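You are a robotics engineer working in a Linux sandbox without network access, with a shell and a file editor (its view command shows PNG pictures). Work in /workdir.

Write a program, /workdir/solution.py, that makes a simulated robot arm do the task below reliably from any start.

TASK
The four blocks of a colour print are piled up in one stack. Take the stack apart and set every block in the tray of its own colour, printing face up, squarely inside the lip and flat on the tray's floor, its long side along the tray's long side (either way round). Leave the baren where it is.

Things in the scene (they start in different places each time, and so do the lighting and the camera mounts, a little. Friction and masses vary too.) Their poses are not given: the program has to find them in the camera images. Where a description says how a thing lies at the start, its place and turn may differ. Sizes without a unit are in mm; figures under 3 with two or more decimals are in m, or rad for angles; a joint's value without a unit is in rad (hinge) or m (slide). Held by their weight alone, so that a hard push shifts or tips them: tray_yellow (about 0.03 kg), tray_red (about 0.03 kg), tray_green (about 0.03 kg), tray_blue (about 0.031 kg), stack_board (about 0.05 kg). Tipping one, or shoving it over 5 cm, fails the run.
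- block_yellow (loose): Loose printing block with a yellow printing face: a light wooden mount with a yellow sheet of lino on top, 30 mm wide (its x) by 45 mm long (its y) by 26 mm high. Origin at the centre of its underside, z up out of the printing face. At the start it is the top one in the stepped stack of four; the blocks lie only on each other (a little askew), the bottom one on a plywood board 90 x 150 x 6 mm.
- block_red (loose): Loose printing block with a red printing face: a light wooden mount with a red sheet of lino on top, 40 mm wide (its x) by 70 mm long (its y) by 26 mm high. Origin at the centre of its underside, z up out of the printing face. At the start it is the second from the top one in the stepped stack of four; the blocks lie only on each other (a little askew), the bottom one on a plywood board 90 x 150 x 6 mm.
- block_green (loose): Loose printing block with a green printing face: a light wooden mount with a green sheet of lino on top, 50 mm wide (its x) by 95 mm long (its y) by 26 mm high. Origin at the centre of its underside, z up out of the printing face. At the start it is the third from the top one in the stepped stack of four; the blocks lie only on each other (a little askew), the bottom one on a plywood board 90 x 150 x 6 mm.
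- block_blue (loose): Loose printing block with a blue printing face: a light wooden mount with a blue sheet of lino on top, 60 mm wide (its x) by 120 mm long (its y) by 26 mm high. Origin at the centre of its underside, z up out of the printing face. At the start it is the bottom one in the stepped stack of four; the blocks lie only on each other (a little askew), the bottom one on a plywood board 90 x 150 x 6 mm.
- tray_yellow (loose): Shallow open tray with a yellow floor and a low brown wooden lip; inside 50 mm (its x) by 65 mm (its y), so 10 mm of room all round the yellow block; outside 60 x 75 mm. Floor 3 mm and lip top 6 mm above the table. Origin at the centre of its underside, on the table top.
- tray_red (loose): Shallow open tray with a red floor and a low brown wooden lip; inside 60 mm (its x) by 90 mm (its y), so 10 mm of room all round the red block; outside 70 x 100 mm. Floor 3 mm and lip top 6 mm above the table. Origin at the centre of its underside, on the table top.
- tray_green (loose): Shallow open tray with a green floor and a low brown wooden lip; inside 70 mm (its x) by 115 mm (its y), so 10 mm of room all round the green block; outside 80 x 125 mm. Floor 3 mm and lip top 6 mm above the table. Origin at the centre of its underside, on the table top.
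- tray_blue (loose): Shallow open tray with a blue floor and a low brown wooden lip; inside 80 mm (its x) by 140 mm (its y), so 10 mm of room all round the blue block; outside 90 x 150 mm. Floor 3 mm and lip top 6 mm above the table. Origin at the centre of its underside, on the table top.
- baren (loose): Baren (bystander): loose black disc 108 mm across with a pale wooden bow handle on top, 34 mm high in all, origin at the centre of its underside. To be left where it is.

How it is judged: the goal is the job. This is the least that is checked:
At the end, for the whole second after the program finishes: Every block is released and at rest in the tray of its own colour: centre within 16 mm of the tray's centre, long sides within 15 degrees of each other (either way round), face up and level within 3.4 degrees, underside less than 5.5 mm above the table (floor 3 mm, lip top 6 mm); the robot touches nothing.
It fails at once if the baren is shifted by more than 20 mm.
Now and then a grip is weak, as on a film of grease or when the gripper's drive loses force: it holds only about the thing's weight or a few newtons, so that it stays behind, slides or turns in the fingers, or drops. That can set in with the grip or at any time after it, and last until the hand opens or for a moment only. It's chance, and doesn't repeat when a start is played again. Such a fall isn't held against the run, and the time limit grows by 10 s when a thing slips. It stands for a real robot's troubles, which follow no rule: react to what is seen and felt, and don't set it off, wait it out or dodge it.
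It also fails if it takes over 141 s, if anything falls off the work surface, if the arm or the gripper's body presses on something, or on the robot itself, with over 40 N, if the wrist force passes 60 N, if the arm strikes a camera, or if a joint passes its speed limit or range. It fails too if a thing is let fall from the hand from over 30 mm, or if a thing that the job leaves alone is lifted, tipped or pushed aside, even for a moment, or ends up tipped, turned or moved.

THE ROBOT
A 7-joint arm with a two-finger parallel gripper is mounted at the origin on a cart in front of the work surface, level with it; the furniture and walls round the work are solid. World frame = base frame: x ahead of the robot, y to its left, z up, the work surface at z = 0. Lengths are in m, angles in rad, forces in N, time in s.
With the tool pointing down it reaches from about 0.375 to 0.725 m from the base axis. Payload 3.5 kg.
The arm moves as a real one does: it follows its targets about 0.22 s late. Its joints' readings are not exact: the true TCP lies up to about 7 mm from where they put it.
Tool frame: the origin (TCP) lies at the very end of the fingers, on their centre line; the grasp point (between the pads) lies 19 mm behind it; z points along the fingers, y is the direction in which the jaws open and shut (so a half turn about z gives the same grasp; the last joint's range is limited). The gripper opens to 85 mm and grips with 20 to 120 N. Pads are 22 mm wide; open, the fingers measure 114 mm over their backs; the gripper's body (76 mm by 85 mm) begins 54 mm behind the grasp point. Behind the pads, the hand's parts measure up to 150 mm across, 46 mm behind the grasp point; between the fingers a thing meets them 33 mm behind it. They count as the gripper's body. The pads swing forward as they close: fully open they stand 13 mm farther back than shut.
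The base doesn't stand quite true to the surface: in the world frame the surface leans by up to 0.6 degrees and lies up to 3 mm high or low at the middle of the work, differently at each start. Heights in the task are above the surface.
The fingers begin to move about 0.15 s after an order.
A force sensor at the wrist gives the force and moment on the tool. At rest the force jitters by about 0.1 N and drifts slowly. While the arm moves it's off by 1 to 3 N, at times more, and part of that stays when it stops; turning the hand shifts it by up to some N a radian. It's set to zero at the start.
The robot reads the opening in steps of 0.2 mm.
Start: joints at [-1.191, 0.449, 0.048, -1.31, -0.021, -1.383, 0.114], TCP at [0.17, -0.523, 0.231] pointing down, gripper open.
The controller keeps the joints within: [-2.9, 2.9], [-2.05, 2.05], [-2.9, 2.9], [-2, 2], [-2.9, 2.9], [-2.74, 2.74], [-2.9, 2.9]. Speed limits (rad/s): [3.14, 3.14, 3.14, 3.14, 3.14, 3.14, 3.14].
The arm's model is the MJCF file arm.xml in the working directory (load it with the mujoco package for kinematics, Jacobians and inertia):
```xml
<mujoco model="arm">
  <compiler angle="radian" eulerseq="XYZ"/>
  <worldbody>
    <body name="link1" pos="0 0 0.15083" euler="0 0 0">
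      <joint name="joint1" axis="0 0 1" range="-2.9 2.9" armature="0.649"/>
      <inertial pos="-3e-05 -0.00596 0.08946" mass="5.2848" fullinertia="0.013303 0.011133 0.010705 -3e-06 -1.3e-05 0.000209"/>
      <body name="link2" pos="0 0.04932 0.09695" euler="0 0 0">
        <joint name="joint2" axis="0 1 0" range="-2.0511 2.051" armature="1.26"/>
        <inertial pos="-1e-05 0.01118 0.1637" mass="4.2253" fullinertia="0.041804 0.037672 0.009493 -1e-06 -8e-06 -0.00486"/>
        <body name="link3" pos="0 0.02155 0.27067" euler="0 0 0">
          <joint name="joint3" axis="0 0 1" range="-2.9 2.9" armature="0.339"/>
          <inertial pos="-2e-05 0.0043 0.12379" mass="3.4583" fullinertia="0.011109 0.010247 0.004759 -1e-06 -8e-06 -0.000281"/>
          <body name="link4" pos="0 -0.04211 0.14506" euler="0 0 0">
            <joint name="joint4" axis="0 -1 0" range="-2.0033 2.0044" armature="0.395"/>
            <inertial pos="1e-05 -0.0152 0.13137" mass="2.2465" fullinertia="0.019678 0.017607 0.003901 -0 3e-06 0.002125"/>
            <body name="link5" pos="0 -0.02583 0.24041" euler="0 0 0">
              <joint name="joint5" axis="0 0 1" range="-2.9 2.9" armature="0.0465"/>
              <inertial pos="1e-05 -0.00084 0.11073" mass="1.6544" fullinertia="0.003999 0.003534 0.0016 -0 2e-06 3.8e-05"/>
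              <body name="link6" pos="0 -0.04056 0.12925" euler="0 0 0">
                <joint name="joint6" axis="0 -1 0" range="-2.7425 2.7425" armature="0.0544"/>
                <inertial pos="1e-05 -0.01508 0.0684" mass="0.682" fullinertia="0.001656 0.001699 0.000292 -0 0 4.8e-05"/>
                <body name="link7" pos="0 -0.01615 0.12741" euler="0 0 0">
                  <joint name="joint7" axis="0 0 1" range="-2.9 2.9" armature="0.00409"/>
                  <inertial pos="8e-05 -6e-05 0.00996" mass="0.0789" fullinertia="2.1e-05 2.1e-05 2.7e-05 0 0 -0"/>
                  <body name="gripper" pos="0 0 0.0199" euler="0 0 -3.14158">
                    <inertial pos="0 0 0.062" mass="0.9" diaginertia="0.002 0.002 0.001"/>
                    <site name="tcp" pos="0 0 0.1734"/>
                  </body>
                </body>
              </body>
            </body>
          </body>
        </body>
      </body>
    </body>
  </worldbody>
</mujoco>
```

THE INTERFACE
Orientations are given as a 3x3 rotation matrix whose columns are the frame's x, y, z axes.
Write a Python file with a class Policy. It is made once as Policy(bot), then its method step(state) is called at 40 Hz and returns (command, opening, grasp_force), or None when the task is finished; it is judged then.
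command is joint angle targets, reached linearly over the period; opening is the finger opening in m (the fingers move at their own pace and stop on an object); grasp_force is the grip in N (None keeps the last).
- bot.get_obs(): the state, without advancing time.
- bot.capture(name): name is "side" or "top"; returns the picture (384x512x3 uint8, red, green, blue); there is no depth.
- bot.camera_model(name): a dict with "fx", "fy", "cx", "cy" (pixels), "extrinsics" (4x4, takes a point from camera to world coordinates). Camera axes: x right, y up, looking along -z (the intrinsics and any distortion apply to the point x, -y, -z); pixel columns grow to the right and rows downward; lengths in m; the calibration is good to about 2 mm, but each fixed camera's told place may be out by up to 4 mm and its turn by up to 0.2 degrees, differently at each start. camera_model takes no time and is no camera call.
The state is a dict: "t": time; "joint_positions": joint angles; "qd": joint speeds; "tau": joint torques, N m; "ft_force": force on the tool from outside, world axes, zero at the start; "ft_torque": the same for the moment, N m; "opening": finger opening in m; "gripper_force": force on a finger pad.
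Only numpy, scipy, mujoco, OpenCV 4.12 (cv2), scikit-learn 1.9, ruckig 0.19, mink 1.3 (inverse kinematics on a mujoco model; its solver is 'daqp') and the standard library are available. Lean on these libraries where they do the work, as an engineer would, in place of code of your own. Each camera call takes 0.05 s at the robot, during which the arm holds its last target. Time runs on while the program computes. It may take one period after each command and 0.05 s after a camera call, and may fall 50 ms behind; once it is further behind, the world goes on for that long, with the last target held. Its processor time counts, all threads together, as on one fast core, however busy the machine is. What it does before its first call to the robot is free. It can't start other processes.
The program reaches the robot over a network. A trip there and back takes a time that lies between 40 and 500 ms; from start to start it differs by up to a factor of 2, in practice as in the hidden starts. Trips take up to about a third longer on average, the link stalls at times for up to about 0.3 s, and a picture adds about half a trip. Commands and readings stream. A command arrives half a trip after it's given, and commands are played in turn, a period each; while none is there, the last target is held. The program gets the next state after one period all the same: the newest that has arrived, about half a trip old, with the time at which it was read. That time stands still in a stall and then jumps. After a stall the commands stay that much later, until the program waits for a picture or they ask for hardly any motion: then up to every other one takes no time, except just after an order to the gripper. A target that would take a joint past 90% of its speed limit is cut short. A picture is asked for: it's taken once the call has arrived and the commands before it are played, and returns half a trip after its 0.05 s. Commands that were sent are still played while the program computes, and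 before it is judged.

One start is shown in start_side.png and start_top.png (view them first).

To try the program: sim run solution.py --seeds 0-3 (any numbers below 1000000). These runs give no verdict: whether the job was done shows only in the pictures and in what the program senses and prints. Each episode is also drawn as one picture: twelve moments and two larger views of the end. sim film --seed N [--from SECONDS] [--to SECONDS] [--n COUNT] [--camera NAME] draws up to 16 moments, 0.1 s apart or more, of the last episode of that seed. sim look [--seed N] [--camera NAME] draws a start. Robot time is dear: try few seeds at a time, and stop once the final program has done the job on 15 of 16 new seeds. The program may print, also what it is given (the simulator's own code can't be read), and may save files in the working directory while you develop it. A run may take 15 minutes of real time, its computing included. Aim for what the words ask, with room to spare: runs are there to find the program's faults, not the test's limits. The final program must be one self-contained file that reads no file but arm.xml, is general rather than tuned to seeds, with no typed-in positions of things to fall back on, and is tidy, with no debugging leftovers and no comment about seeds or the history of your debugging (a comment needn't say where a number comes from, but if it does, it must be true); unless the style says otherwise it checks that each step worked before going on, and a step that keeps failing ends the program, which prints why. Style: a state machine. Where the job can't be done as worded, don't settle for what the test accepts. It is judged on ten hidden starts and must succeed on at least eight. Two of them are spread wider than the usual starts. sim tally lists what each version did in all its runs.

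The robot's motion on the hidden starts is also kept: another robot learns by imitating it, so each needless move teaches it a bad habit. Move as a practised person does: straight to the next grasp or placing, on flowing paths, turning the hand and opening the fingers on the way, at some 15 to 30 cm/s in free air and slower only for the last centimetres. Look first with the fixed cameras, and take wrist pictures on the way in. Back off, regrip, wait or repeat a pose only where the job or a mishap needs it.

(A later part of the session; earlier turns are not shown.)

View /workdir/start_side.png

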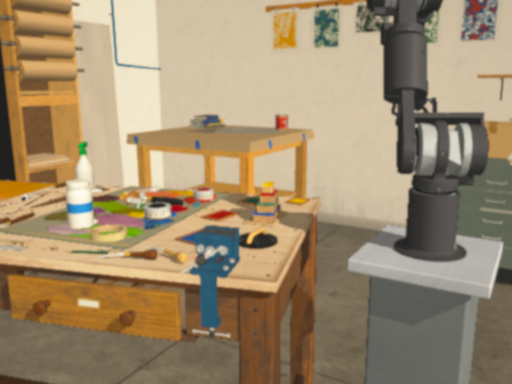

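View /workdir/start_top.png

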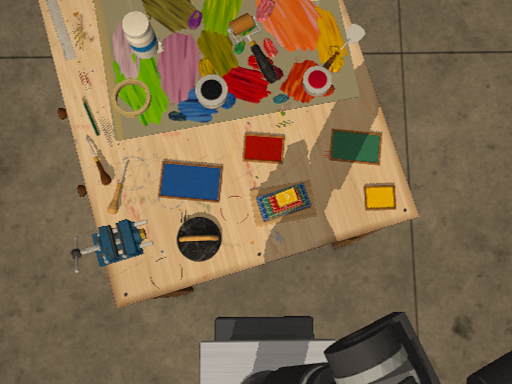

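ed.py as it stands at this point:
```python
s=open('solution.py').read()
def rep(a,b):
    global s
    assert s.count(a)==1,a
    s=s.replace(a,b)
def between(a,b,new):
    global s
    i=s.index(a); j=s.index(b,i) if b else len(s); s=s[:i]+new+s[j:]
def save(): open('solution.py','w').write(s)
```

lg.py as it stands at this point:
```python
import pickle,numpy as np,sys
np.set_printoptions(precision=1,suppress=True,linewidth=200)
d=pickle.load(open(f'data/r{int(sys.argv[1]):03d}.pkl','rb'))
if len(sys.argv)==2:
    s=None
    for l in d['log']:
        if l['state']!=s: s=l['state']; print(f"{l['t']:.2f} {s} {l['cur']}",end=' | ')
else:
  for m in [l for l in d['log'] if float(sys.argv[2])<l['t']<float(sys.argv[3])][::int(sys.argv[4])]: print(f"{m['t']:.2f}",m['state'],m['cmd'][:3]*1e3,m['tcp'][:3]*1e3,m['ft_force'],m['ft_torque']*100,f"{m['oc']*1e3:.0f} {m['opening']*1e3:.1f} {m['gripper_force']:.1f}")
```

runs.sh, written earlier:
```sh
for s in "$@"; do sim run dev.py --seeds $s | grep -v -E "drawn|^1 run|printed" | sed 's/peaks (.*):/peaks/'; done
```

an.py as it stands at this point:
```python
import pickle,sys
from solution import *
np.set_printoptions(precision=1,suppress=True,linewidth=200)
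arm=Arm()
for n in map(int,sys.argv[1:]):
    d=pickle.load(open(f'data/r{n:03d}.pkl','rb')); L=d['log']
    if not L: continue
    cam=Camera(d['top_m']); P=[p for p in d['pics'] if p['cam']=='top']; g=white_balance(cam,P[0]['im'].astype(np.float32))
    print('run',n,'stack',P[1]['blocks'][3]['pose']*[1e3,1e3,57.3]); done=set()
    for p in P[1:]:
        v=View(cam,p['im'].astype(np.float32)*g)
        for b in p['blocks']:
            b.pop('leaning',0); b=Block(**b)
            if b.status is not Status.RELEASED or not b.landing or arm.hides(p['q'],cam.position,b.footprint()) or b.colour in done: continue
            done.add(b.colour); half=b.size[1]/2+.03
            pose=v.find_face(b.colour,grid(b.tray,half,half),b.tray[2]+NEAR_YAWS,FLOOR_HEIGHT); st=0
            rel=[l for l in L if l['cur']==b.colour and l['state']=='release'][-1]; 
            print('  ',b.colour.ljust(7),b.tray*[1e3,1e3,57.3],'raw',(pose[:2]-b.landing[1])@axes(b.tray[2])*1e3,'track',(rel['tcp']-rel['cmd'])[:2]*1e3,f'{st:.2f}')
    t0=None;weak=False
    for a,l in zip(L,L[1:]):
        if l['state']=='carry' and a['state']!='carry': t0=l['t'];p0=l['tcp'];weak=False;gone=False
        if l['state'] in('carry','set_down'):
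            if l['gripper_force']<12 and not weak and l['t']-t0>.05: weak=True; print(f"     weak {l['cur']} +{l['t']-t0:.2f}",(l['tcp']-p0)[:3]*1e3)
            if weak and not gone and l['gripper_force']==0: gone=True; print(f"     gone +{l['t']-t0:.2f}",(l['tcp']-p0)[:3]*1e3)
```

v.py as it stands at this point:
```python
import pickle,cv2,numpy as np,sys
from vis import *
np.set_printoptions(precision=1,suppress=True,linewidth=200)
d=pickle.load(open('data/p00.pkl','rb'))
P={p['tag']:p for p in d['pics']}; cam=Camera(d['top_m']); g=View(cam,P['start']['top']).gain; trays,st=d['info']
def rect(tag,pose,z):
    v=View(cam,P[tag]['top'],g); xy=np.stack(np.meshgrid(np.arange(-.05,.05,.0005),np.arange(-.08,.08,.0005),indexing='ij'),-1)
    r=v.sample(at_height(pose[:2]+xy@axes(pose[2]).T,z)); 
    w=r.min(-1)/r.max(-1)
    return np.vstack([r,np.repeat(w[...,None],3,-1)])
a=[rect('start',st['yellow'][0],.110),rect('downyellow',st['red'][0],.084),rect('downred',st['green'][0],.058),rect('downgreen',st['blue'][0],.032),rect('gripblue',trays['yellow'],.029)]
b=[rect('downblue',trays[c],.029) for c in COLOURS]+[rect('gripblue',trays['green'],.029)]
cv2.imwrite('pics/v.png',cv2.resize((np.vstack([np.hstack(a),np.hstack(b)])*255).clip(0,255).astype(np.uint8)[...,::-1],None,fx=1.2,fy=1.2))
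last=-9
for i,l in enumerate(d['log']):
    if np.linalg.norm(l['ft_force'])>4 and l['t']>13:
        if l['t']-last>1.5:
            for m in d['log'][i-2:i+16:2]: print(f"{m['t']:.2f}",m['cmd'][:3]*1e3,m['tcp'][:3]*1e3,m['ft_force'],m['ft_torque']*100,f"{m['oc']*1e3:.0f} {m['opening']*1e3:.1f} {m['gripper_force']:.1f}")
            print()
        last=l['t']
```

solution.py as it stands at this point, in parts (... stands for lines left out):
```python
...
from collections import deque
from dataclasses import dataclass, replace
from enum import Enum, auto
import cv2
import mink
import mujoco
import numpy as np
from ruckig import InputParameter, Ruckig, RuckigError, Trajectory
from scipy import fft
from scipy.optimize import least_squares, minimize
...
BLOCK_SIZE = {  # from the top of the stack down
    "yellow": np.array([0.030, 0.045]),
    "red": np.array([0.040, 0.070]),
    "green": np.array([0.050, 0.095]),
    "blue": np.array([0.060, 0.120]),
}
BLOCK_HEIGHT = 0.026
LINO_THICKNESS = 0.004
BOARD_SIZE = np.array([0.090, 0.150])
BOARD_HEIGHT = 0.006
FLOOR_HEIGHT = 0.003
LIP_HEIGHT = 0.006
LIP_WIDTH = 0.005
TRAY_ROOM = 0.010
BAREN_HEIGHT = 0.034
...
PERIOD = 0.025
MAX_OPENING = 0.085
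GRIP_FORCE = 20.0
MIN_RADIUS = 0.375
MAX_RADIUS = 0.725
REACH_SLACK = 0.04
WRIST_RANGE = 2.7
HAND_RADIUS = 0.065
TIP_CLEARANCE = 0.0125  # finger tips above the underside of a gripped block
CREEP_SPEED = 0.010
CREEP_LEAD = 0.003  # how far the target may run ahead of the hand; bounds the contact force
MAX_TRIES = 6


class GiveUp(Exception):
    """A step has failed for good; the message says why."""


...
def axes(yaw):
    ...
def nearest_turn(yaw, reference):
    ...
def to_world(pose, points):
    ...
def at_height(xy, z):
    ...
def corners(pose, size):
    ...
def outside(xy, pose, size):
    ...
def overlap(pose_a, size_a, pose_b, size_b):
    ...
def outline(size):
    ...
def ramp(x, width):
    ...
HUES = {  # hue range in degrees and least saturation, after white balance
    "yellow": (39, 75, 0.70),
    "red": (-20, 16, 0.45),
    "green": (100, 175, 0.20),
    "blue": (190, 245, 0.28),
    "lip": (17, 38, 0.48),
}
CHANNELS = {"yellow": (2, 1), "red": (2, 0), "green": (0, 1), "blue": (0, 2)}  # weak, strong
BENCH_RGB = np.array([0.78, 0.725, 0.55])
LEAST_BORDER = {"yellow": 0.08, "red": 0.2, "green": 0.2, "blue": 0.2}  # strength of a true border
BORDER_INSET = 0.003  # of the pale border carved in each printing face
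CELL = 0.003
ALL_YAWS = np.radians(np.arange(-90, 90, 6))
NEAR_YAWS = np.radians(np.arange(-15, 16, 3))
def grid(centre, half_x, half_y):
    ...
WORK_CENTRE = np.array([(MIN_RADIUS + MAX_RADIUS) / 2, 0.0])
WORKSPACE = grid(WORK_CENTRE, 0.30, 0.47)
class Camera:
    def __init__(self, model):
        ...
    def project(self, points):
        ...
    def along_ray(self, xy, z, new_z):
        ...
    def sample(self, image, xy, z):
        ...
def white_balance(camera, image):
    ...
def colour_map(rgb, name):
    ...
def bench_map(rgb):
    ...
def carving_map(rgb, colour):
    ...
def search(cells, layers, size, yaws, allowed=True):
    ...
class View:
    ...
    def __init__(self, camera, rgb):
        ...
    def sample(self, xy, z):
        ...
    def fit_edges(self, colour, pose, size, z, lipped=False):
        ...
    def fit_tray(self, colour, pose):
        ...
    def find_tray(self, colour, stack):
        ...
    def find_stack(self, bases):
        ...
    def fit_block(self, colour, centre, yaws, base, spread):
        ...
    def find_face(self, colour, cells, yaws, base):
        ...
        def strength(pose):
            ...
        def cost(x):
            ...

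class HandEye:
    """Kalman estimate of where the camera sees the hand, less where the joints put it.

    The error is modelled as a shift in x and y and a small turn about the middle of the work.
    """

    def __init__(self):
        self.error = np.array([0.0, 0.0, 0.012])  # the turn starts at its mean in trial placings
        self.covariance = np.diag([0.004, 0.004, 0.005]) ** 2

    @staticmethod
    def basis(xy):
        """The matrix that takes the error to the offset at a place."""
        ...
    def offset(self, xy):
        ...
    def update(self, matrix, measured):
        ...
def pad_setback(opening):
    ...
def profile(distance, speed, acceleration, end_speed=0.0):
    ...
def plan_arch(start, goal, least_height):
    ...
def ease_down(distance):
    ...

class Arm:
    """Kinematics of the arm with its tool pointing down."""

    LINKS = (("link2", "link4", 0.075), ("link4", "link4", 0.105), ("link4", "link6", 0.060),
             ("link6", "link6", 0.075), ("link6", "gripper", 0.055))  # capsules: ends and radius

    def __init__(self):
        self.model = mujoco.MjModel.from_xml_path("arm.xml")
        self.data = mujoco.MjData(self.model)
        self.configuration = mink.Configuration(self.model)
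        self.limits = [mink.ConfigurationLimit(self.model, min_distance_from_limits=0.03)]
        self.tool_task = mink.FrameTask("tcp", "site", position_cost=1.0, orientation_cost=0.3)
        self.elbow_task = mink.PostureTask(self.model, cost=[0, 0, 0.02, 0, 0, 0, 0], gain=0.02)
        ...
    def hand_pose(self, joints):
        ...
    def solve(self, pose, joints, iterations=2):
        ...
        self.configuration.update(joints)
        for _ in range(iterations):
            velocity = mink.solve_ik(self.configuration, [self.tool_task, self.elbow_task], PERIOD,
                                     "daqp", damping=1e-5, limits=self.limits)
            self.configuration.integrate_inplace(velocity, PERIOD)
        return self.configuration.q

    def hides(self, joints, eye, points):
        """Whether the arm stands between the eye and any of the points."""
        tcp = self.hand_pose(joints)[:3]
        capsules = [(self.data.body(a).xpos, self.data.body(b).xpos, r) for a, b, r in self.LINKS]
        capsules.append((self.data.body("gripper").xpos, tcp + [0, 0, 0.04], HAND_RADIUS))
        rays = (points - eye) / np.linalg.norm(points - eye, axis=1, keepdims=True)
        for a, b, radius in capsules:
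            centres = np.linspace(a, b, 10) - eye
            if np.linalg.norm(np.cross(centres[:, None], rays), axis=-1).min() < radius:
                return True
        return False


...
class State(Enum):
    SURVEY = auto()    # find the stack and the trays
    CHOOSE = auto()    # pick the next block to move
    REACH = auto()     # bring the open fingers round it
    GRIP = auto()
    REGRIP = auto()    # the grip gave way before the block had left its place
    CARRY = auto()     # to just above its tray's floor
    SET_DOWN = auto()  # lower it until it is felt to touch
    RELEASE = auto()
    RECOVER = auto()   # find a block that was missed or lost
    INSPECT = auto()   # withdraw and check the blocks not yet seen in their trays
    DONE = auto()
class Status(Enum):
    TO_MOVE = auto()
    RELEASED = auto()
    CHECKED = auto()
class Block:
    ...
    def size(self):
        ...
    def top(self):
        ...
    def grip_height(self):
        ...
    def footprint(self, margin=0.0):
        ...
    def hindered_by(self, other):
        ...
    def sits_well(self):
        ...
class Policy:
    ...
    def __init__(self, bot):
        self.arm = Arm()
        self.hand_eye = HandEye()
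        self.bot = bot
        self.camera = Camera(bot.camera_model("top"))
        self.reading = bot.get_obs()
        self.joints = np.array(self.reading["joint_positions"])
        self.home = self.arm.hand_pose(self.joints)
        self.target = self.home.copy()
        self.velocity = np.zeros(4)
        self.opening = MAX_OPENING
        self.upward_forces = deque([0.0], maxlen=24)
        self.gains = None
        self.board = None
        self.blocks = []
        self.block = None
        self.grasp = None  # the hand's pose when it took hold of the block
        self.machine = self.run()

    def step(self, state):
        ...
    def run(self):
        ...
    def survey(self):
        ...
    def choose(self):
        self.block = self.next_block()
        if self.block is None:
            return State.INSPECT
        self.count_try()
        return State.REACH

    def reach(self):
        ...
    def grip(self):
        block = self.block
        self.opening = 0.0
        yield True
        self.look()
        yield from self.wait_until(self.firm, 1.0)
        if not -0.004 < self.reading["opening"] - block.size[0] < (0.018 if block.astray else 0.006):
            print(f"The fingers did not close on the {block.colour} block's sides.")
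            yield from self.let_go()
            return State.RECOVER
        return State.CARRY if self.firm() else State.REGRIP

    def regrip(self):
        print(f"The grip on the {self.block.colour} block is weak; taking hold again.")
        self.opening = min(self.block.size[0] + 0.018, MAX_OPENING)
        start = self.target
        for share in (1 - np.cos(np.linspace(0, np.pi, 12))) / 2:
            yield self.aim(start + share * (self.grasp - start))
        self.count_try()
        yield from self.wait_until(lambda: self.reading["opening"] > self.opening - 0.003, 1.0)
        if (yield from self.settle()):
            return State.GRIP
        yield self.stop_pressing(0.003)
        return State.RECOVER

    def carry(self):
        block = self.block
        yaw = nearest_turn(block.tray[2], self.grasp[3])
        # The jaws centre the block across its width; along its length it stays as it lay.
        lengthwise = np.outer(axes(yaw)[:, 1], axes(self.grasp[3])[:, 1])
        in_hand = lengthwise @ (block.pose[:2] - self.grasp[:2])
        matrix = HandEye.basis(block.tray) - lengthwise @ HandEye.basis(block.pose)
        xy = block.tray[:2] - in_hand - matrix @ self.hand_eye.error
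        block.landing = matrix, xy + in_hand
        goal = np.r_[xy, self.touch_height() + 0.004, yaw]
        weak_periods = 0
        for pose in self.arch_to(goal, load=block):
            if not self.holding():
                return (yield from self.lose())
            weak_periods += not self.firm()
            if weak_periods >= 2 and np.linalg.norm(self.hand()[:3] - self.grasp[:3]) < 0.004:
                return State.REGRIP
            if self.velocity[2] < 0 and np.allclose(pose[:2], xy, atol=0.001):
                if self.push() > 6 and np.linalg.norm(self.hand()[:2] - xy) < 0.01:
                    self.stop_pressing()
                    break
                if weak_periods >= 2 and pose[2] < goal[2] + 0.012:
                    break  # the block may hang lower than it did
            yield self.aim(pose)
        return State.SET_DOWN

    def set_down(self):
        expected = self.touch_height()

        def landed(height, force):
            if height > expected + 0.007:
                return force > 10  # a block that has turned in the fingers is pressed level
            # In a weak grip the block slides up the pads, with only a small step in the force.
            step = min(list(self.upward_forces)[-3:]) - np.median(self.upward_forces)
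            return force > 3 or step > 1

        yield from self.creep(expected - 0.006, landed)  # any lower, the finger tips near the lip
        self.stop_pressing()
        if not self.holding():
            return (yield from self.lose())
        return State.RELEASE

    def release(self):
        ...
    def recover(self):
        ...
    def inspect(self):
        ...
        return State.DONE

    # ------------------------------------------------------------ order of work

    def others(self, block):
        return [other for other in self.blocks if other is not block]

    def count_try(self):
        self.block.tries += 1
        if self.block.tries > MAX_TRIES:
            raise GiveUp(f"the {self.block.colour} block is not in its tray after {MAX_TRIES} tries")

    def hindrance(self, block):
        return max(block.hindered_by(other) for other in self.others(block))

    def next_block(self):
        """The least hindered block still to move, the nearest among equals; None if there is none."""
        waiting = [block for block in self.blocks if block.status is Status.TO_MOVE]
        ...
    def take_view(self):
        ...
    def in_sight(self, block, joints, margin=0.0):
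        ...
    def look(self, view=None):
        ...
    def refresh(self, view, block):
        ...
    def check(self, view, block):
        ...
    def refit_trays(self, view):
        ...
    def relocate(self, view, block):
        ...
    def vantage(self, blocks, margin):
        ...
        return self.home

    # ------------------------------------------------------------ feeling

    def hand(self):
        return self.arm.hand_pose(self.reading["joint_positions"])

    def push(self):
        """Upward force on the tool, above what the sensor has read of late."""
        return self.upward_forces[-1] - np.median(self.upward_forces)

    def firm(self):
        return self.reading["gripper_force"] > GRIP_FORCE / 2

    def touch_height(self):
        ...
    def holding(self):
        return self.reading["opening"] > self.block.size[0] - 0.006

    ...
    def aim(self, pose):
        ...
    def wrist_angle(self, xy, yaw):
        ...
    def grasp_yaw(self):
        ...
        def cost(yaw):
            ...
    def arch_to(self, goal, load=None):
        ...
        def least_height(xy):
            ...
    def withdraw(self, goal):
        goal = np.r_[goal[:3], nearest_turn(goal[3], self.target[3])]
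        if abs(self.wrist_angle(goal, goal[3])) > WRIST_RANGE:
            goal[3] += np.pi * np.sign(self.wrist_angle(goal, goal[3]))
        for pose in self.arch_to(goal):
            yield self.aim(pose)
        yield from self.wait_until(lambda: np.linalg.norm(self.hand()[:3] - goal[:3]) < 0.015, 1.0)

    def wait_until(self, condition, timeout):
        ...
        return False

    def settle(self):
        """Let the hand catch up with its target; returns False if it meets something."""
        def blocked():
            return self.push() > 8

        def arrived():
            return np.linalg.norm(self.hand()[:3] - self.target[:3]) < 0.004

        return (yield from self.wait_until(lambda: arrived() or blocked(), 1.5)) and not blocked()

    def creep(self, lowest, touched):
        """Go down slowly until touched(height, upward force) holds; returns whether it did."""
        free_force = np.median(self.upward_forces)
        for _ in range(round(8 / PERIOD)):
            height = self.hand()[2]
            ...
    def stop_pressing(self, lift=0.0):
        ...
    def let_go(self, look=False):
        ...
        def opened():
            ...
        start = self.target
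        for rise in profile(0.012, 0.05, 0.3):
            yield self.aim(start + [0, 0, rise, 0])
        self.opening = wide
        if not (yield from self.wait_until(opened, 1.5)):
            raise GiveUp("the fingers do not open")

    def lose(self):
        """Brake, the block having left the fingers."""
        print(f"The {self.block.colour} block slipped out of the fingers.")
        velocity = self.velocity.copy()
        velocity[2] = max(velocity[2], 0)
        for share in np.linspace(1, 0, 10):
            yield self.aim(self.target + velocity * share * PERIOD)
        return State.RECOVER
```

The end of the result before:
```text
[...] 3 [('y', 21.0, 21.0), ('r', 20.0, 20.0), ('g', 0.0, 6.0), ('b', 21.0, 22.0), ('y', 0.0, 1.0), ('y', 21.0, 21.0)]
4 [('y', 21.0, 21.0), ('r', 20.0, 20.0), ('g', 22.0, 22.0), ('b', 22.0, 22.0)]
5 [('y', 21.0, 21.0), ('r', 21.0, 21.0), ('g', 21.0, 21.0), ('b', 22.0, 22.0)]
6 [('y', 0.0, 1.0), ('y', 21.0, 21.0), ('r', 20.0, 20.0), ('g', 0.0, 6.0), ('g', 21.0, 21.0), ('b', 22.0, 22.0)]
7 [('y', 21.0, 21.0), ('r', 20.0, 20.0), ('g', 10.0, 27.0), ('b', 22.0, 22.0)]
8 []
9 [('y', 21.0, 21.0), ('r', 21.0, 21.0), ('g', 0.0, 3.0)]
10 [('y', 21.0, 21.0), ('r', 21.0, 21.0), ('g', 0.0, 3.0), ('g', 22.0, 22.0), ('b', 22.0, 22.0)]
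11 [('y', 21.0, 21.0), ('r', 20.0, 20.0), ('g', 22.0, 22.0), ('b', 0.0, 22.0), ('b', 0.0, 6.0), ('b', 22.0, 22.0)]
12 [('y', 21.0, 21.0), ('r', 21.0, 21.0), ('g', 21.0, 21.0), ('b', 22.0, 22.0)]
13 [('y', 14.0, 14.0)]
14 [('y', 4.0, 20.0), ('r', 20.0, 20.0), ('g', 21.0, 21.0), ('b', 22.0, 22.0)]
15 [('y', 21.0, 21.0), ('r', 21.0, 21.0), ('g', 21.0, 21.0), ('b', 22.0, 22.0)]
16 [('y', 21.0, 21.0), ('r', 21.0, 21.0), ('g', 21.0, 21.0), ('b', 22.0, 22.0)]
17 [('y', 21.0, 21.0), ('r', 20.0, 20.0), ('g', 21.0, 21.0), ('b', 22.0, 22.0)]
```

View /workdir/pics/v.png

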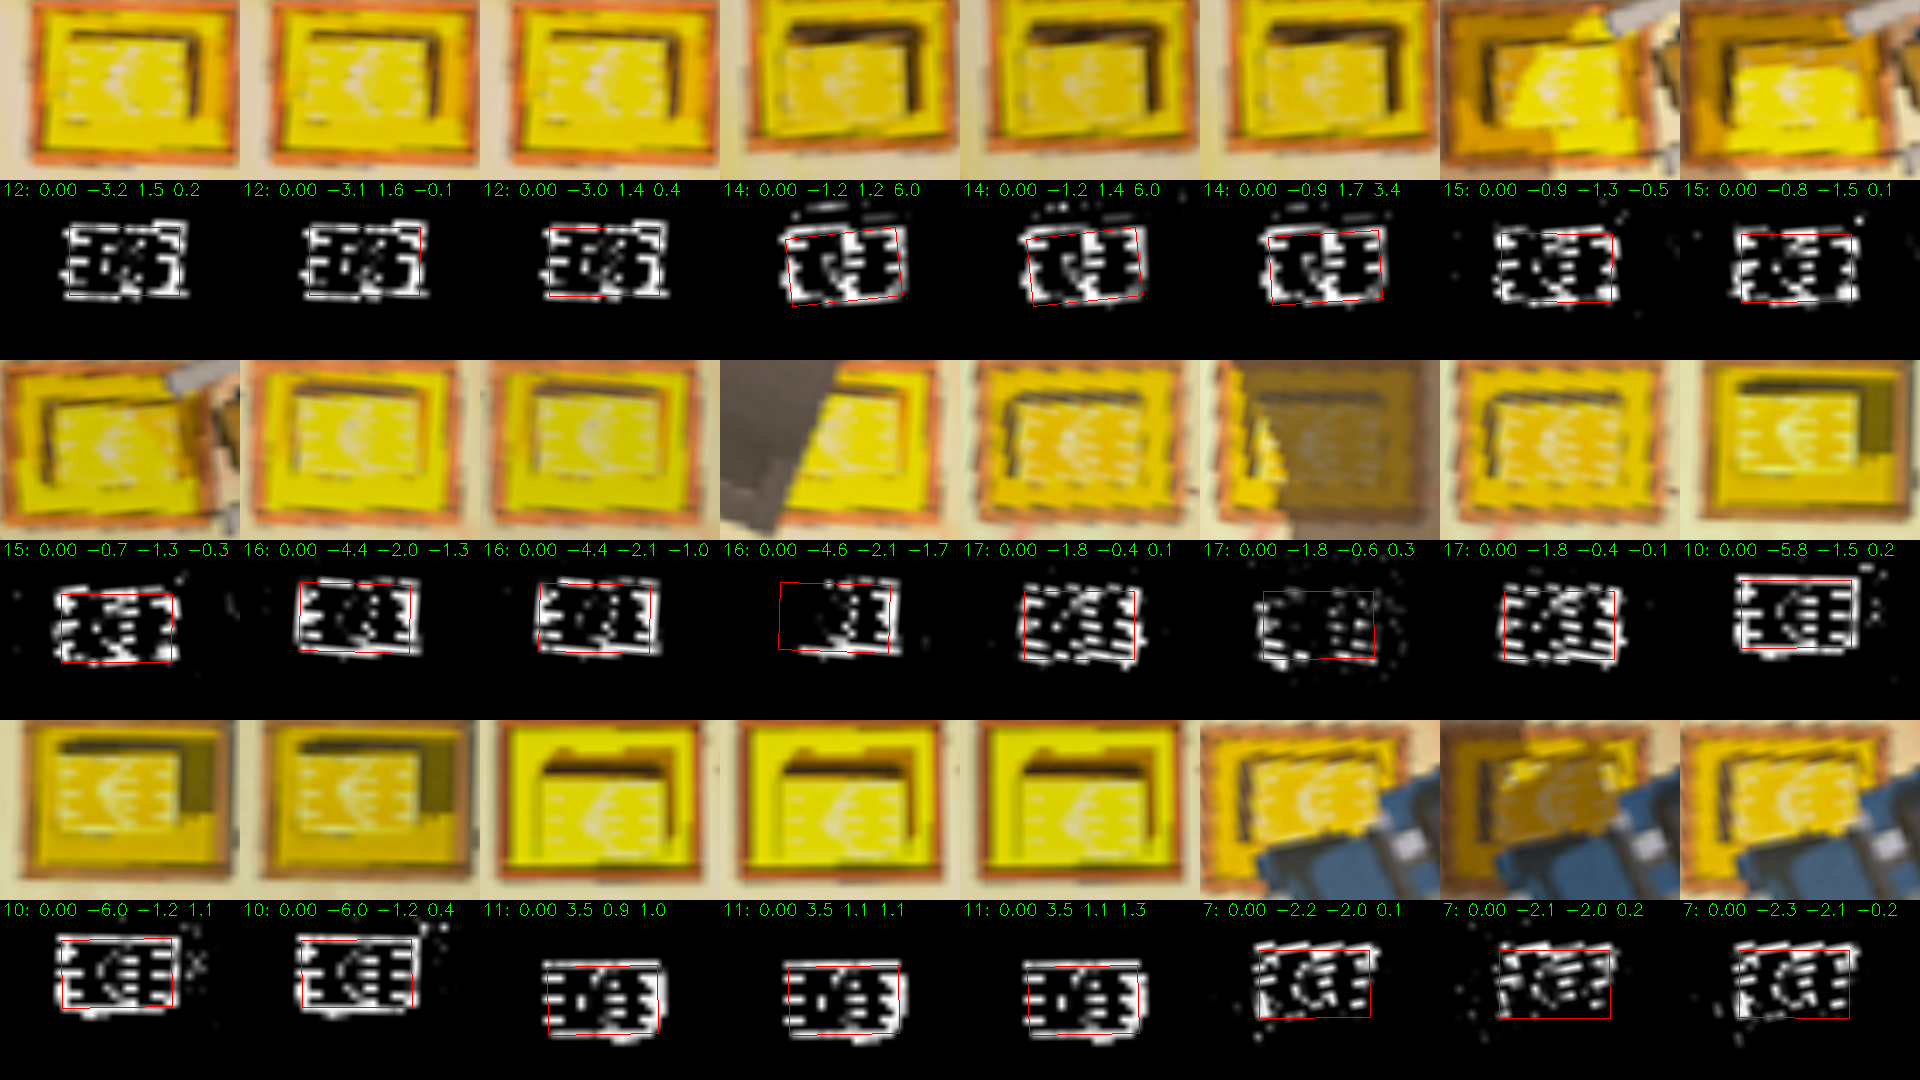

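```bash
cd /workdir; python3 - <<'E'
from ed import *
between("    LINKS = (","    def __init__(self):\n        self.model",'''    # Capsules round the arm: two ends, each a body and an offset along its y axis, and a radius.
    HULL = ((("link2", 0.02), ("link3", 0.0), 0.065), (("link3", 0.0), ("link4", 0.04), 0.060),
            (("link4", -0.02), ("link4", 0.07), 0.065), (("link4", -0.02), ("link5", 0.0), 0.050),
            (("link5", 0.0), ("link6", 0.04), 0.045), (("link6", -0.02), ("link6", 0.06), 0.050),
            (("link6", -0.016), ("gripper", 0.0), 0.045))

''')
between("    def hides(","        rays = (points",'''    def hull(self, joints):
        def point(name, offset):
            body = self.data.body(name)
            return body.xpos + offset * body.xmat[1::3]

        tcp = self.hand_pose(joints)[:3]
        hand = (point("gripper", 0.0), tcp + [0, 0, 0.05], HAND_RADIUS)
        return [(point(*a), point(*b), radius) for a, b, radius in self.HULL] + [hand]

    def hides(self, joints, eye, points):
        """Whether the arm stands between the eye and any of the points."""
''')
rep("in capsules:","in self.hull(joints):")
rep("> GRIP_FORCE / 2","> 0.75 * GRIP_FORCE")
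rep('''        return State.CARRY if self.firm() else State.REGRIP
''','''        return State.REGRIP if not self.firm() and self.regrips < MAX_REGRIPS else State.CARRY
''')
rep('''            if weak_periods >= 2 and np.linalg.norm(self.hand()[:3] - self.grasp[:3]) < 0.004:
                return State.REGRIP
''','''            if weak_periods >= 2 and self.regrips < MAX_REGRIPS and self.hand_near(self.grasp, 0.004):
                return State.REGRIP
''')
rep('''        self.count_try()
        yield from self.wait_until(lambda''','''        self.regrips += 1
        yield from self.wait_until(lambda''')
between("    def count_try(self):","    def hindrance","")
rep('''        self.count_try()
''','''        self.block.tries += 1
        if self.block.tries > MAX_TRIES:
            raise GiveUp(f"the {self.block.colour} block is not in its tray after {MAX_TRIES} tries")
        self.regrips = 0
''')
rep("MAX_TRIES = 6","MAX_TRIES = 5  # for each block\nMAX_REGRIPS = 2  # for each try")
rep('''        self.machine =''','''        self.regrips = 0
        self.machine =''')
rep('''    def push(self):''','''    def hand_near(self, pose, distance):
        return np.linalg.norm(self.hand()[:3] - pose[:3]) < distance

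    def push(self):''')
rep("np.linalg.norm(self.hand()[:3] - goal[:3]) < 0.015","self.hand_near(goal, 0.015)")
rep('''        def arrived():
            return np.linalg.norm(self.hand()[:3] - self.target[:3]) < 0.004

        return (yield from self.wait_until(lambda: arrived() or blocked(), 1.5)) and not blocked()
''','''        ended = yield from self.wait_until(lambda: blocked() or self.hand_near(self.target, 0.004), 1.5)
        return ended and not blocked()
''')
save()
E
cat > hull.py <<'E'
import pickle
from solution import *
arm=Arm();o=[]
for n in (16,12):
    d=pickle.load(open(f'data/r{n:03d}.pkl','rb')); cam=Camera(d['top_m'])
    for p in d['pics'][1:7]:
        m=np.zeros((384,512),np.uint8)
        for a,b,r in arm.hull(p['q']):
            for c in np.linspace(a,b,10): cv2.circle(m,tuple(cam.project(c).astype(int)),int(r*cam.focal[0]/np.linalg.norm(c-cam.position)),255,-1)
        im=p['im'].copy(); cv2.drawContours(im,cv2.findContours(m,cv2.RETR_LIST,1)[0],-1,(0,255,0)); o.append(im[30:,40:470])
while len(o)%4:o.append(o[0]*0)
cv2.imwrite('pics/v.png',np.vstack([np.hstack(o[i:i+4]) for i in range(0,len(o),4)])[...,::-1])
E
python3 hull.py
```

View /workdir/pics/v.png

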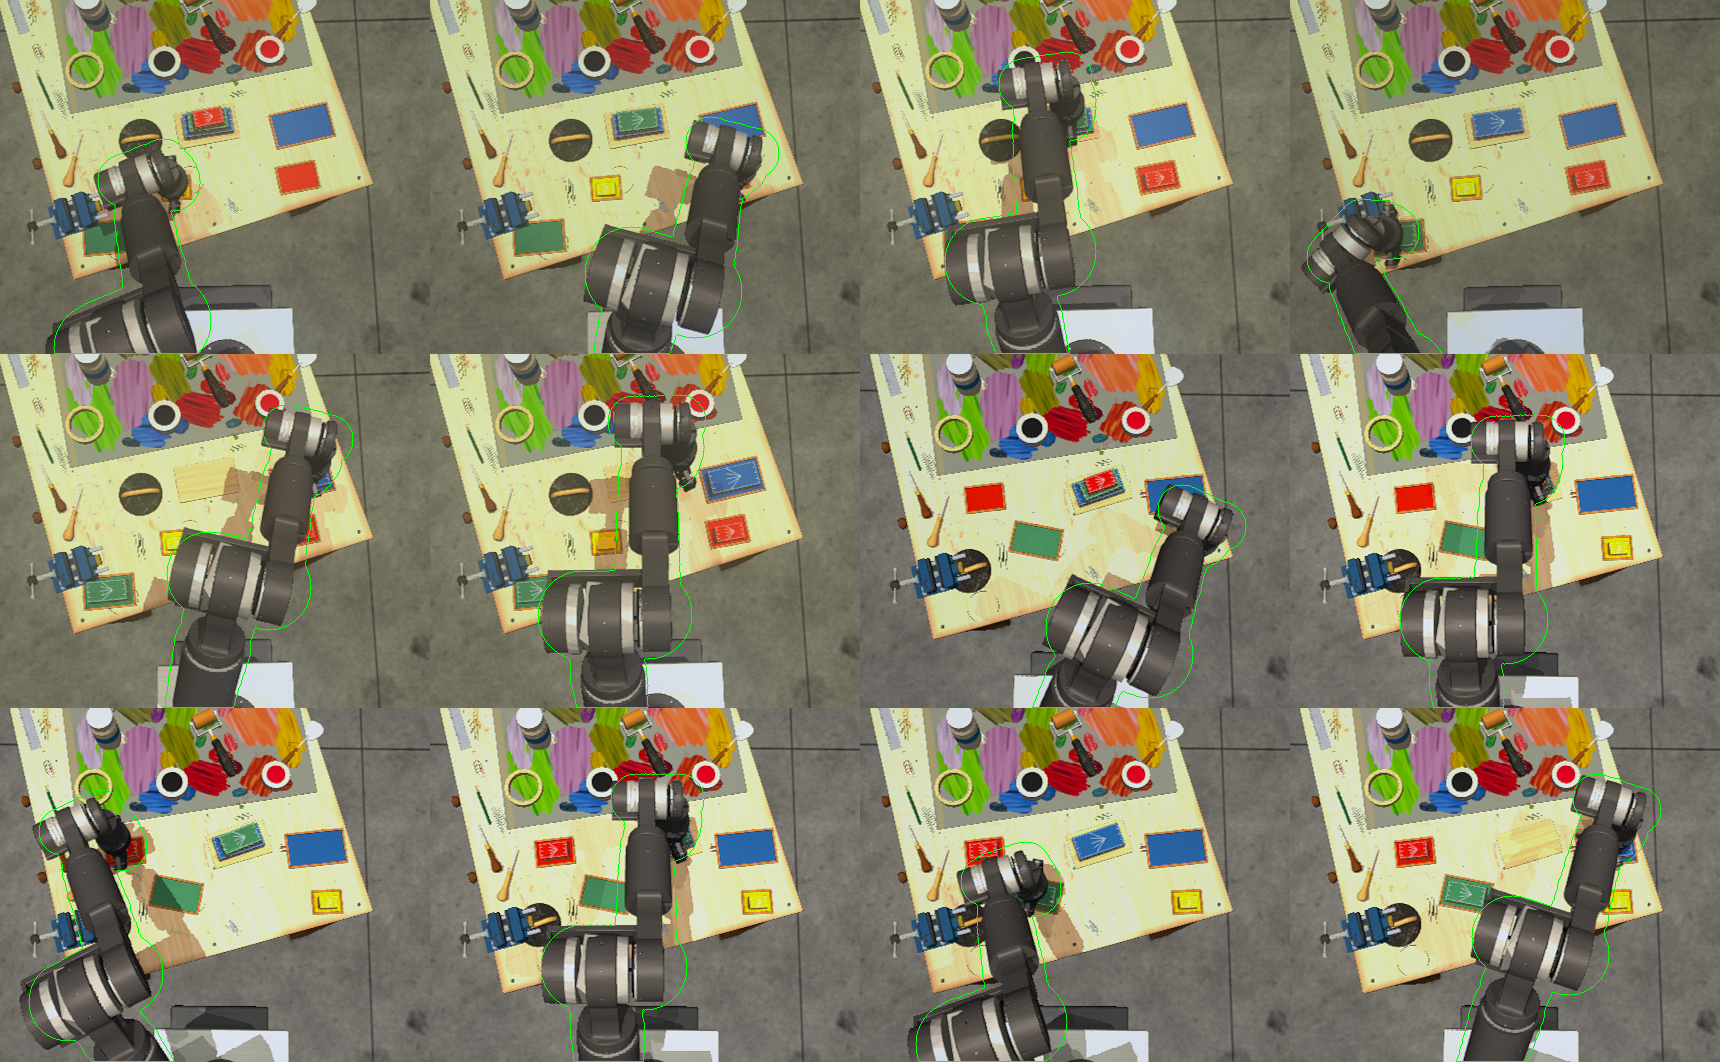

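```bash
cd /workdir; sed -i 's/(("link4", -0.02), ("link4", 0.07), 0.065)/(("link4", 0.0), ("link4", 0.085), 0.072)/' solution.py
cat > drop.py <<'E'
import sys; sys.path.insert(0,'/workdir')
import numpy as np, dev
class Policy(dev.Policy):
    def __init__(s,bot):
        super().__init__(bot); s.rng=np.random.default_rng(); s.at={c:s.rng.uniform(.65,1.5) for c in ('yellow','red','green','blue')}; s.t0=None
    def relocate(s,v,b):
        r=super().relocate(v,b); print('  found',b.colour,r,b.pose*[1e3,1e3,57.3],b.base,b.astray,b.status.name); return r
    def step(s,st):
        r=super().step(st)
        if r and s.name=='carry' and s.block.tries==1:
            s.t0=s.t0 or st['t']; d=st['t']-s.t0-s.at[s.block.colour]
            if 0<d<.2: return r[0],s.block.size[0]+.004,r[2]
        else: s.t0=None
        return r
E
for s in 40 41; do sim run drop.py --seeds $s; done
```

```text
seed 40: ran (16.48 s, 0.82 s of it while the program computed)
  peaks (forces smoothed over 0.04 s; joint_speed as a share of its limit): {'wrist_N': 4.07, 'joint_speed': 0.32}
  printed:
    data/r018.pkl
    The yellow block slipped out of the fingers.
      found yellow False [598.4  49.6  12.1] 0.084 False TO_MOVE
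      found yellow False [598.4  49.6  12.1] 0.084 False TO_MOVE
    Stopped in RECOVER: cannot find the yellow block lying face up.
      touch []
seed 40 drawn, picture: /workdir/pics/film_47_40.png
1 run
seed 41: ran (62.45 s, 0.97 s of it while the program computed)
  peaks (forces smoothed over 0.04 s; joint_speed as a share of its limit): {'wrist_N': 42.46, 'joint_speed': 0.26}
  printed:
    data/r019.pkl
    The yellow block slipped out of the fingers.
      found yellow True [522.5 142.2  -1.2] 0.003 True TO_MOVE
      19.0 check yellow CHECKED [-4.1  1.5] -1.1 E [-3.4 -0.4 13. ]
    The red block slipped out of the fingers.
      found red True [475.5  10.4   1.9] 0.0 True TO_MOVE
    The grip on the red block is weak; taking hold again.
    The green block slipped out of the fingers.
      found green True [ 445.6 -166.5   10.4] 0.003 True TO_MOVE
      42.2 check red CHECKED [-0.2  2.4] 0.8 E [-4.4 -0.3 10.9]
    The grip on the green block is weak; taking hold again.
    The blue block slipped out of the fingers.
      found blue True [531.  106.2  20.1] 0.003 True TO_MOVE
      56.5 check green CHECKED [ 1.  -1.3] 0.1 E [-4.  -0.  11.7]
      60.8 check blue CHECKED [ 1.6 -0.8] -0.4 E [-3.6  0.5 11.3]
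    Done: all four blocks are in their trays.
      touch ['y:-1.3', 'r:-0.3', 'g:0.5', 'b:0.3']
seed 41 drawn, picture: /workdir/pics/film_48_41.png
1 run
```

```bash
cd /workdir; python3 - <<'E'
import pickle,cv2,numpy as np
d=pickle.load(open('data/r018.pkl','rb'))
cv2.imwrite('pics/v.png',np.hstack([cv2.resize(p['im'][100:300,110:410],None,fx=3,fy=3,interpolation=cv2.INTER_CUBIC) for p in d['pics'][-2:]])[...,::-1])
L=pickle.load(open('data/r019.pkl','rb'))['log']
print([(round(l['t'],2),l['state'],l['cur'],round(np.linalg.norm(l['ft_force']))) for l in L if np.linalg.norm(l['ft_force'])>22])
E
python3 lg.py 19
```

View /workdir/pics/v.png

```text
[(51.17, 'set_down', 'blue', 30), (51.19, 'set_down', 'blue', 33), (51.21, 'set_down', 'blue', 39), (51.23, 'set_down', 'blue', 34), (51.25, 'set_down', 'blue', 37), (51.29, 'set_down', 'blue', 52), (51.32, 'set_down', 'blue', 37), (51.33, 'set_down', 'blue', 32), (51.37, 'set_down', 'blue', 37), (51.39, 'recover', 'blue', 31), (51.51, 'recover', 'blue', 23)]
0.00 reach yellow | 4.37 grip yellow | 4.92 carry yellow | 7.02 recover yellow | 7.97 reach yellow | 12.22 grip yellow | 12.72 carry yellow | 14.50 set_down yellow | 15.53 release yellow | 15.88 reach red | 19.00 grip red | 19.50 carry red | 21.39 recover red | 22.57 reach red | 27.04 grip red | 27.52 carry red | 27.80 regrip red | 28.65 grip red | 29.03 carry red | 30.72 set_down red | 31.62 release red | 31.98 reach green | 34.43 grip green | 34.93 carry green | 36.17 set_down green | 36.85 recover green | 38.19 reach green | 42.15 grip green | 42.64 carry green | 43.04 regrip green | 43.67 grip green | 44.07 carry green | 45.39 set_down green | 46.22 release green | 46.56 reach blue | 48.61 grip blue | 49.08 carry blue | 50.82 set_down blue | 51.39 recover blue | 52.56 reach blue | 56.48 grip blue | 56.91 carry blue | 58.24 set_down blue | 59.08 release blue | 59.47 inspect None |
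```

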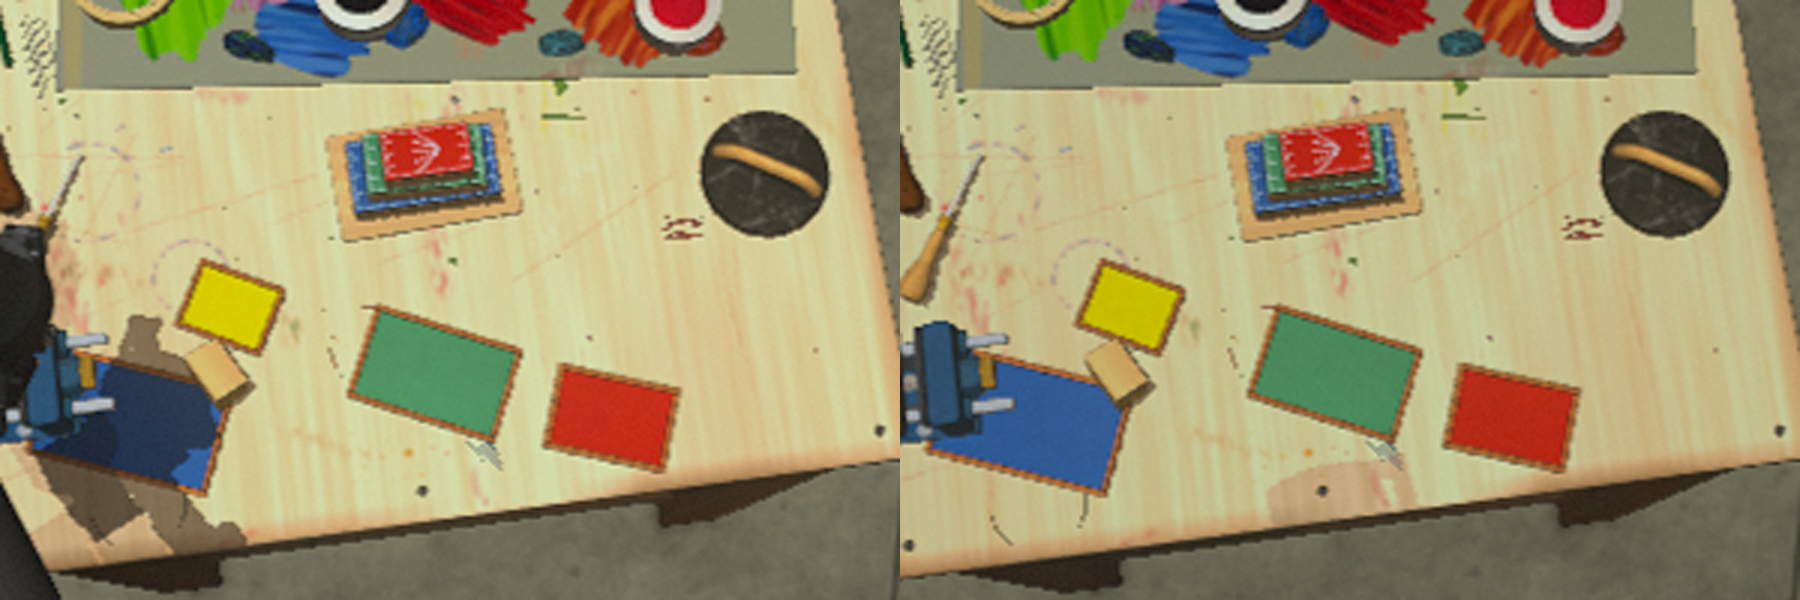

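```bash
cd /workdir; python3 lg.py 19 50.4 51.4 2 | cut -c1-140; python3 - <<'E'
from ed import *
between("    def lose(self)",None,'''    def lose(self):
        """The block has left the fingers: open them, brake, and keep from coming down on it."""
        print(f"The {self.block.colour} block slipped out of the fingers.")
        self.opening = min(self.block.size[0] + 0.018, MAX_OPENING)
        velocity = self.velocity.copy()
        height = max(self.target[2], self.hand()[2] + 0.005)
        for share in np.linspace(1, 0, 10):
            pose = self.target + velocity * share * PERIOD
            pose[2] = self.target[2] + np.clip(height - self.target[2], 0, 0.012)
            yield self.aim(pose)
        return State.RECOVER
''')
rep('''        def landed(height, force):
''','''        def landed(height, force):
            if not self.holding():
                return True
''')
rep('''        self.stop_pressing()
        if not self.holding():
            return (yield from self.lose())
''','''        if not self.holding():
            return (yield from self.lose())
        self.stop_pressing()
''')
rep("> self.block.size[0] - 0.006","> self.block.size[0] - 0.004")
save()
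E
sed -i 's/s.rng.uniform(.65,1.5) for c in (.yellow.,/s.rng.uniform(.45,1.6) if c!="yellow" else .42 for c in ("yellow",/' drop.py; for s in 42 43; do sim run drop.py --seeds $s; done; bash runs.sh 23 44 45
```

```text
50.42 carry [543.   86.1  54.7] [559.5   2.6  63.9] [-1.3 -0.2 -1.1] [-1.4 -0.9 -0.7] 0 59.4 22.8
50.47 carry [541.6  94.1  49.8] [557.   16.3  63.9] [-0.9 -0.5 -1.4] [-0.8 -0.1 -0.7] 0 59.4 22.8
50.51 carry [540.5 100.2  44.6] [555.   27.6  63.6] [-0.4 -0.1 -1.8] [-0.7  0.3 -1.4] 0 59.4 22.8
50.57 carry [539.8 104.2  39.5] [552.3  43.1  62.6] [ 1.2  0.7 -1.5] [-1.   0.1 -1.4] 0 59.4 22.8
50.61 carry [539.4 106.5  34.9] [550.4  54.   61.3] [ 0.3 -0.  -2.6] [ 2.  -0.1 -0.4] 0 59.4 22.8
50.67 carry [539.2 107.4  31.2] [547.8  68.8  59.3] [-0.3 -0.3 -2.5] [1.3 2.6 0.5] 0 59.4 22.8
50.71 carry [539.2 107.6  28.4] [546.5  77.8  57.5] [-0.1  1.  -1.2] [ 8.   3.2 -0.1] 0 59.4 22.8
50.76 carry [539.2 107.6  25.9] [545.   86.4  54.3] [ 0.3 -1.3 -2. ] [3.9 1.5 0.2] 0 59.4 22.8
50.82 set_down [539.2 107.6  24.7] [543.5  94.4  49.5] [-0.4  0.   0.8] [4.5 2.2 0.1] 0 63.9 0.0
50.87 set_down [539.2 107.6  24.7] [542.3  99.1  45. ] [-0.9  0.3 -0.6] [ 3.3  2.2 -0. ] 0 64.1 0.0
50.92 set_down [539.2 107.6  24.7] [541.3 102.3  40.5] [-1.3  0.2 -0.9] [ 1.8  0.7 -2.4] 0 64.1 0.0
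50.97 set_down [539.2 107.6  24.7] [540.6 104.3  36.5] [-0.3  0.  -1.1] [ 0.3  0.3 -0.5] 0 63.4 0.0
51.02 set_down [539.2 107.6  24.7] [540.1 105.6  33. ] [-0.4 -0.4 -0.5] [0.7 1.1 1.1] 0 57.0 0.0
51.06 set_down [539.2 107.6  24.7] [539.8 106.2  30.8] [-0.6 -0.2 -0.6] [ 0.2  1.5 -0.4] 0 50.8 0.0
51.12 set_down [539.2 107.6  24.7] [539.6 106.7  28.6] [-0.4 -0.2 -0.6] [-2. -1.  1.] 0 42.2 0.0
51.17 set_down [539.2 107.6  28.3] [540.3 106.7  28.6] [-2.   1.5 29.8] [39.6 -7.4  0.3] 0 34.7 15.2
51.21 set_down [539.2 107.6  28.3] [540.7 106.4  29.1] [-2.6  2.6 39.2] [72.7  0.8  1.3] 0 28.7 18.8
51.25 set_down [539.2 107.6  28.3] [541.4 106.2  29.5] [-2.9  0.9 36.5] [ 27.3 -25.   -0.2] 0 22.5 18.8
51.32 set_down [539.2 107.6  28.3] [541.9 106.1  29.7] [ 2.5  2.5 36.5] [ 8.1 60.6 -1.3] 0 16.8 18.2
51.37 set_down [539.2 107.6  28.3] [541.4 105.9  29.8] [-0.3  1.3 36.9] [15.8 19.   0. ] 0 10.2 17.6
seed 42: ran (62.39 s, 0.81 s of it while the program computed)
  peaks (forces smoothed over 0.04 s; joint_speed as a share of its limit): {'wrist_N': 13.64, 'joint_speed': 0.29}
  printed:
    data/r020.pkl
    The yellow block slipped out of the fingers.
      found yellow True [ 612.  -211.9    8.8] 0.08399999999999999 True TO_MOVE
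      18.1 check yellow CHECKED [1.1 1. ] -3.7 E [ 1.   0.1 11.7]
    The red block slipped out of the fingers.
      found red True [456.9   6.9   9.1] 0.003 True TO_MOVE
    The green block slipped out of the fingers.
      found green True [614.3 -84.5  11.3] 0.0 True TO_MOVE
      43.8 check red CHECKED [-0.4 -0.5] 0.1 E [ 0.5 -0.1 11.6]
      47.3 check green CHECKED [0.5 0.1] -0.2 E [ 0.9  0.2 10.8]
    The blue block slipped out of the fingers.
      found blue True [ 534.6 -181.1   -2.4] 0.0 True TO_MOVE
      60.9 check blue CHECKED [-2.8  1.3] -0.5 E [-0.3  1.7  7.8]
    Done: all four blocks are in their trays.
      touch ['y:1.7', 'r:0.0', 'g:1.8', 'b:-5.1']
seed 42 drawn, picture: /workdir/pics/film_49_42.png
1 run
seed 43: ran (40.06 s, 0.32 s of it while the program computed)
  peaks (forces smoothed over 0.04 s; joint_speed as a share of its limit): {'wrist_N': 16.42, 'joint_speed': 0.39}
  printed:
    data/r021.pkl
    The yellow block slipped out of the fingers.
      found yellow True [559.1 108.8  -2. ] 0.08399999999999999 True TO_MOVE
      16.9 check yellow CHECKED [-0.5 -0.1] 1.1 E [-0.4 -0.1 12. ]
    The red block slipped out of the fingers.
      found red True [ 523.1 -147.2   42. ] 0.0 True TO_MOVE
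      31.9 check red CHECKED [-1.5 -0.2] -0.0 E [-1.   0.9 10.9]
    The green block slipped out of the fingers.
      found green False [563.8 125.8  -4. ] 0.032 False TO_MOVE
      found green False [563.8 125.8  -4. ] 0.032 False TO_MOVE
    Stopped in RECOVER: cannot find the green block lying face up.
      touch ['y:0.5', 'r:2.9']
seed 43 drawn, picture: /workdir/pics/film_50_43.png
1 run
seed 23: ran (29.15 s, 0.28 s of it while the program computed)
  peaks {'wrist_N': 15.1, 'joint_speed': 0.35}
    data/r022.pkl
      9.6 check yellow CHECKED [ 0.6 -1.2] -0.0 E [-0.1 -0.9 10.3]
      16.2 check red CHECKED [ 1.  -0.8] 0.1 E [ 0.1 -1.3  8.9]
      22.1 check green CHECKED [-1.3 -0.9] -0.7 E [-0.5 -1.5  7.9]
      27.6 check blue CHECKED [-0.  -0.1] -0.1 E [-0.5 -1.6  8. ]
    Done: all four blocks are in their trays.
      touch ['y:0.5', 'r:-0.5', 'g:1.3', 'b:-0.9']
seed 44: ran (30.91 s, 0.35 s of it while the program computed)
  peaks {'wrist_N': 18.13, 'joint_speed': 0.24}
    data/r023.pkl
      11.4 check yellow CHECKED [4.3 2.7] -1.1 E [4.  0.8 8.7]
      18.5 check red CHECKED [-0.2  1.6] -0.1 E [4.2 1.  8.3]
      24.6 check green CHECKED [-2.4  2.3] -0.6 E [3.3 1.7 8.9]
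      29.4 check blue CHECKED [-2.2  0.9] -0.2 E [2.7 3.2 8.8]
    Done: all four blocks are in their trays.
      touch ['y:2.9', 'r:4.2', 'g:2.4', 'b:1.5']
seed 45: ran (28.48 s, 0.3 s of it while the program computed)
  peaks {'wrist_N': 22.4, 'joint_speed': 0.27}
    data/r024.pkl
      10.6 check yellow CHECKED [ 3.7 -1.1] -2.0 E [ 3.   0.4 11. ]
      19.6 check red CHECKED [0.3 0.8] -0.6 E [ 3.   0.5 10.5]
      22.2 check green CHECKED [ 1.  -0.2] -0.3 E [ 3.4  0.8 10.3]
      27.0 check blue CHECKED [-1.   0.8] -0.3 E [3.  1.2 9.9]
    Done: all four blocks are in their trays.
      touch ['y:0.6', 'r:0.8', 'g:0.5', 'b:1.1']
```

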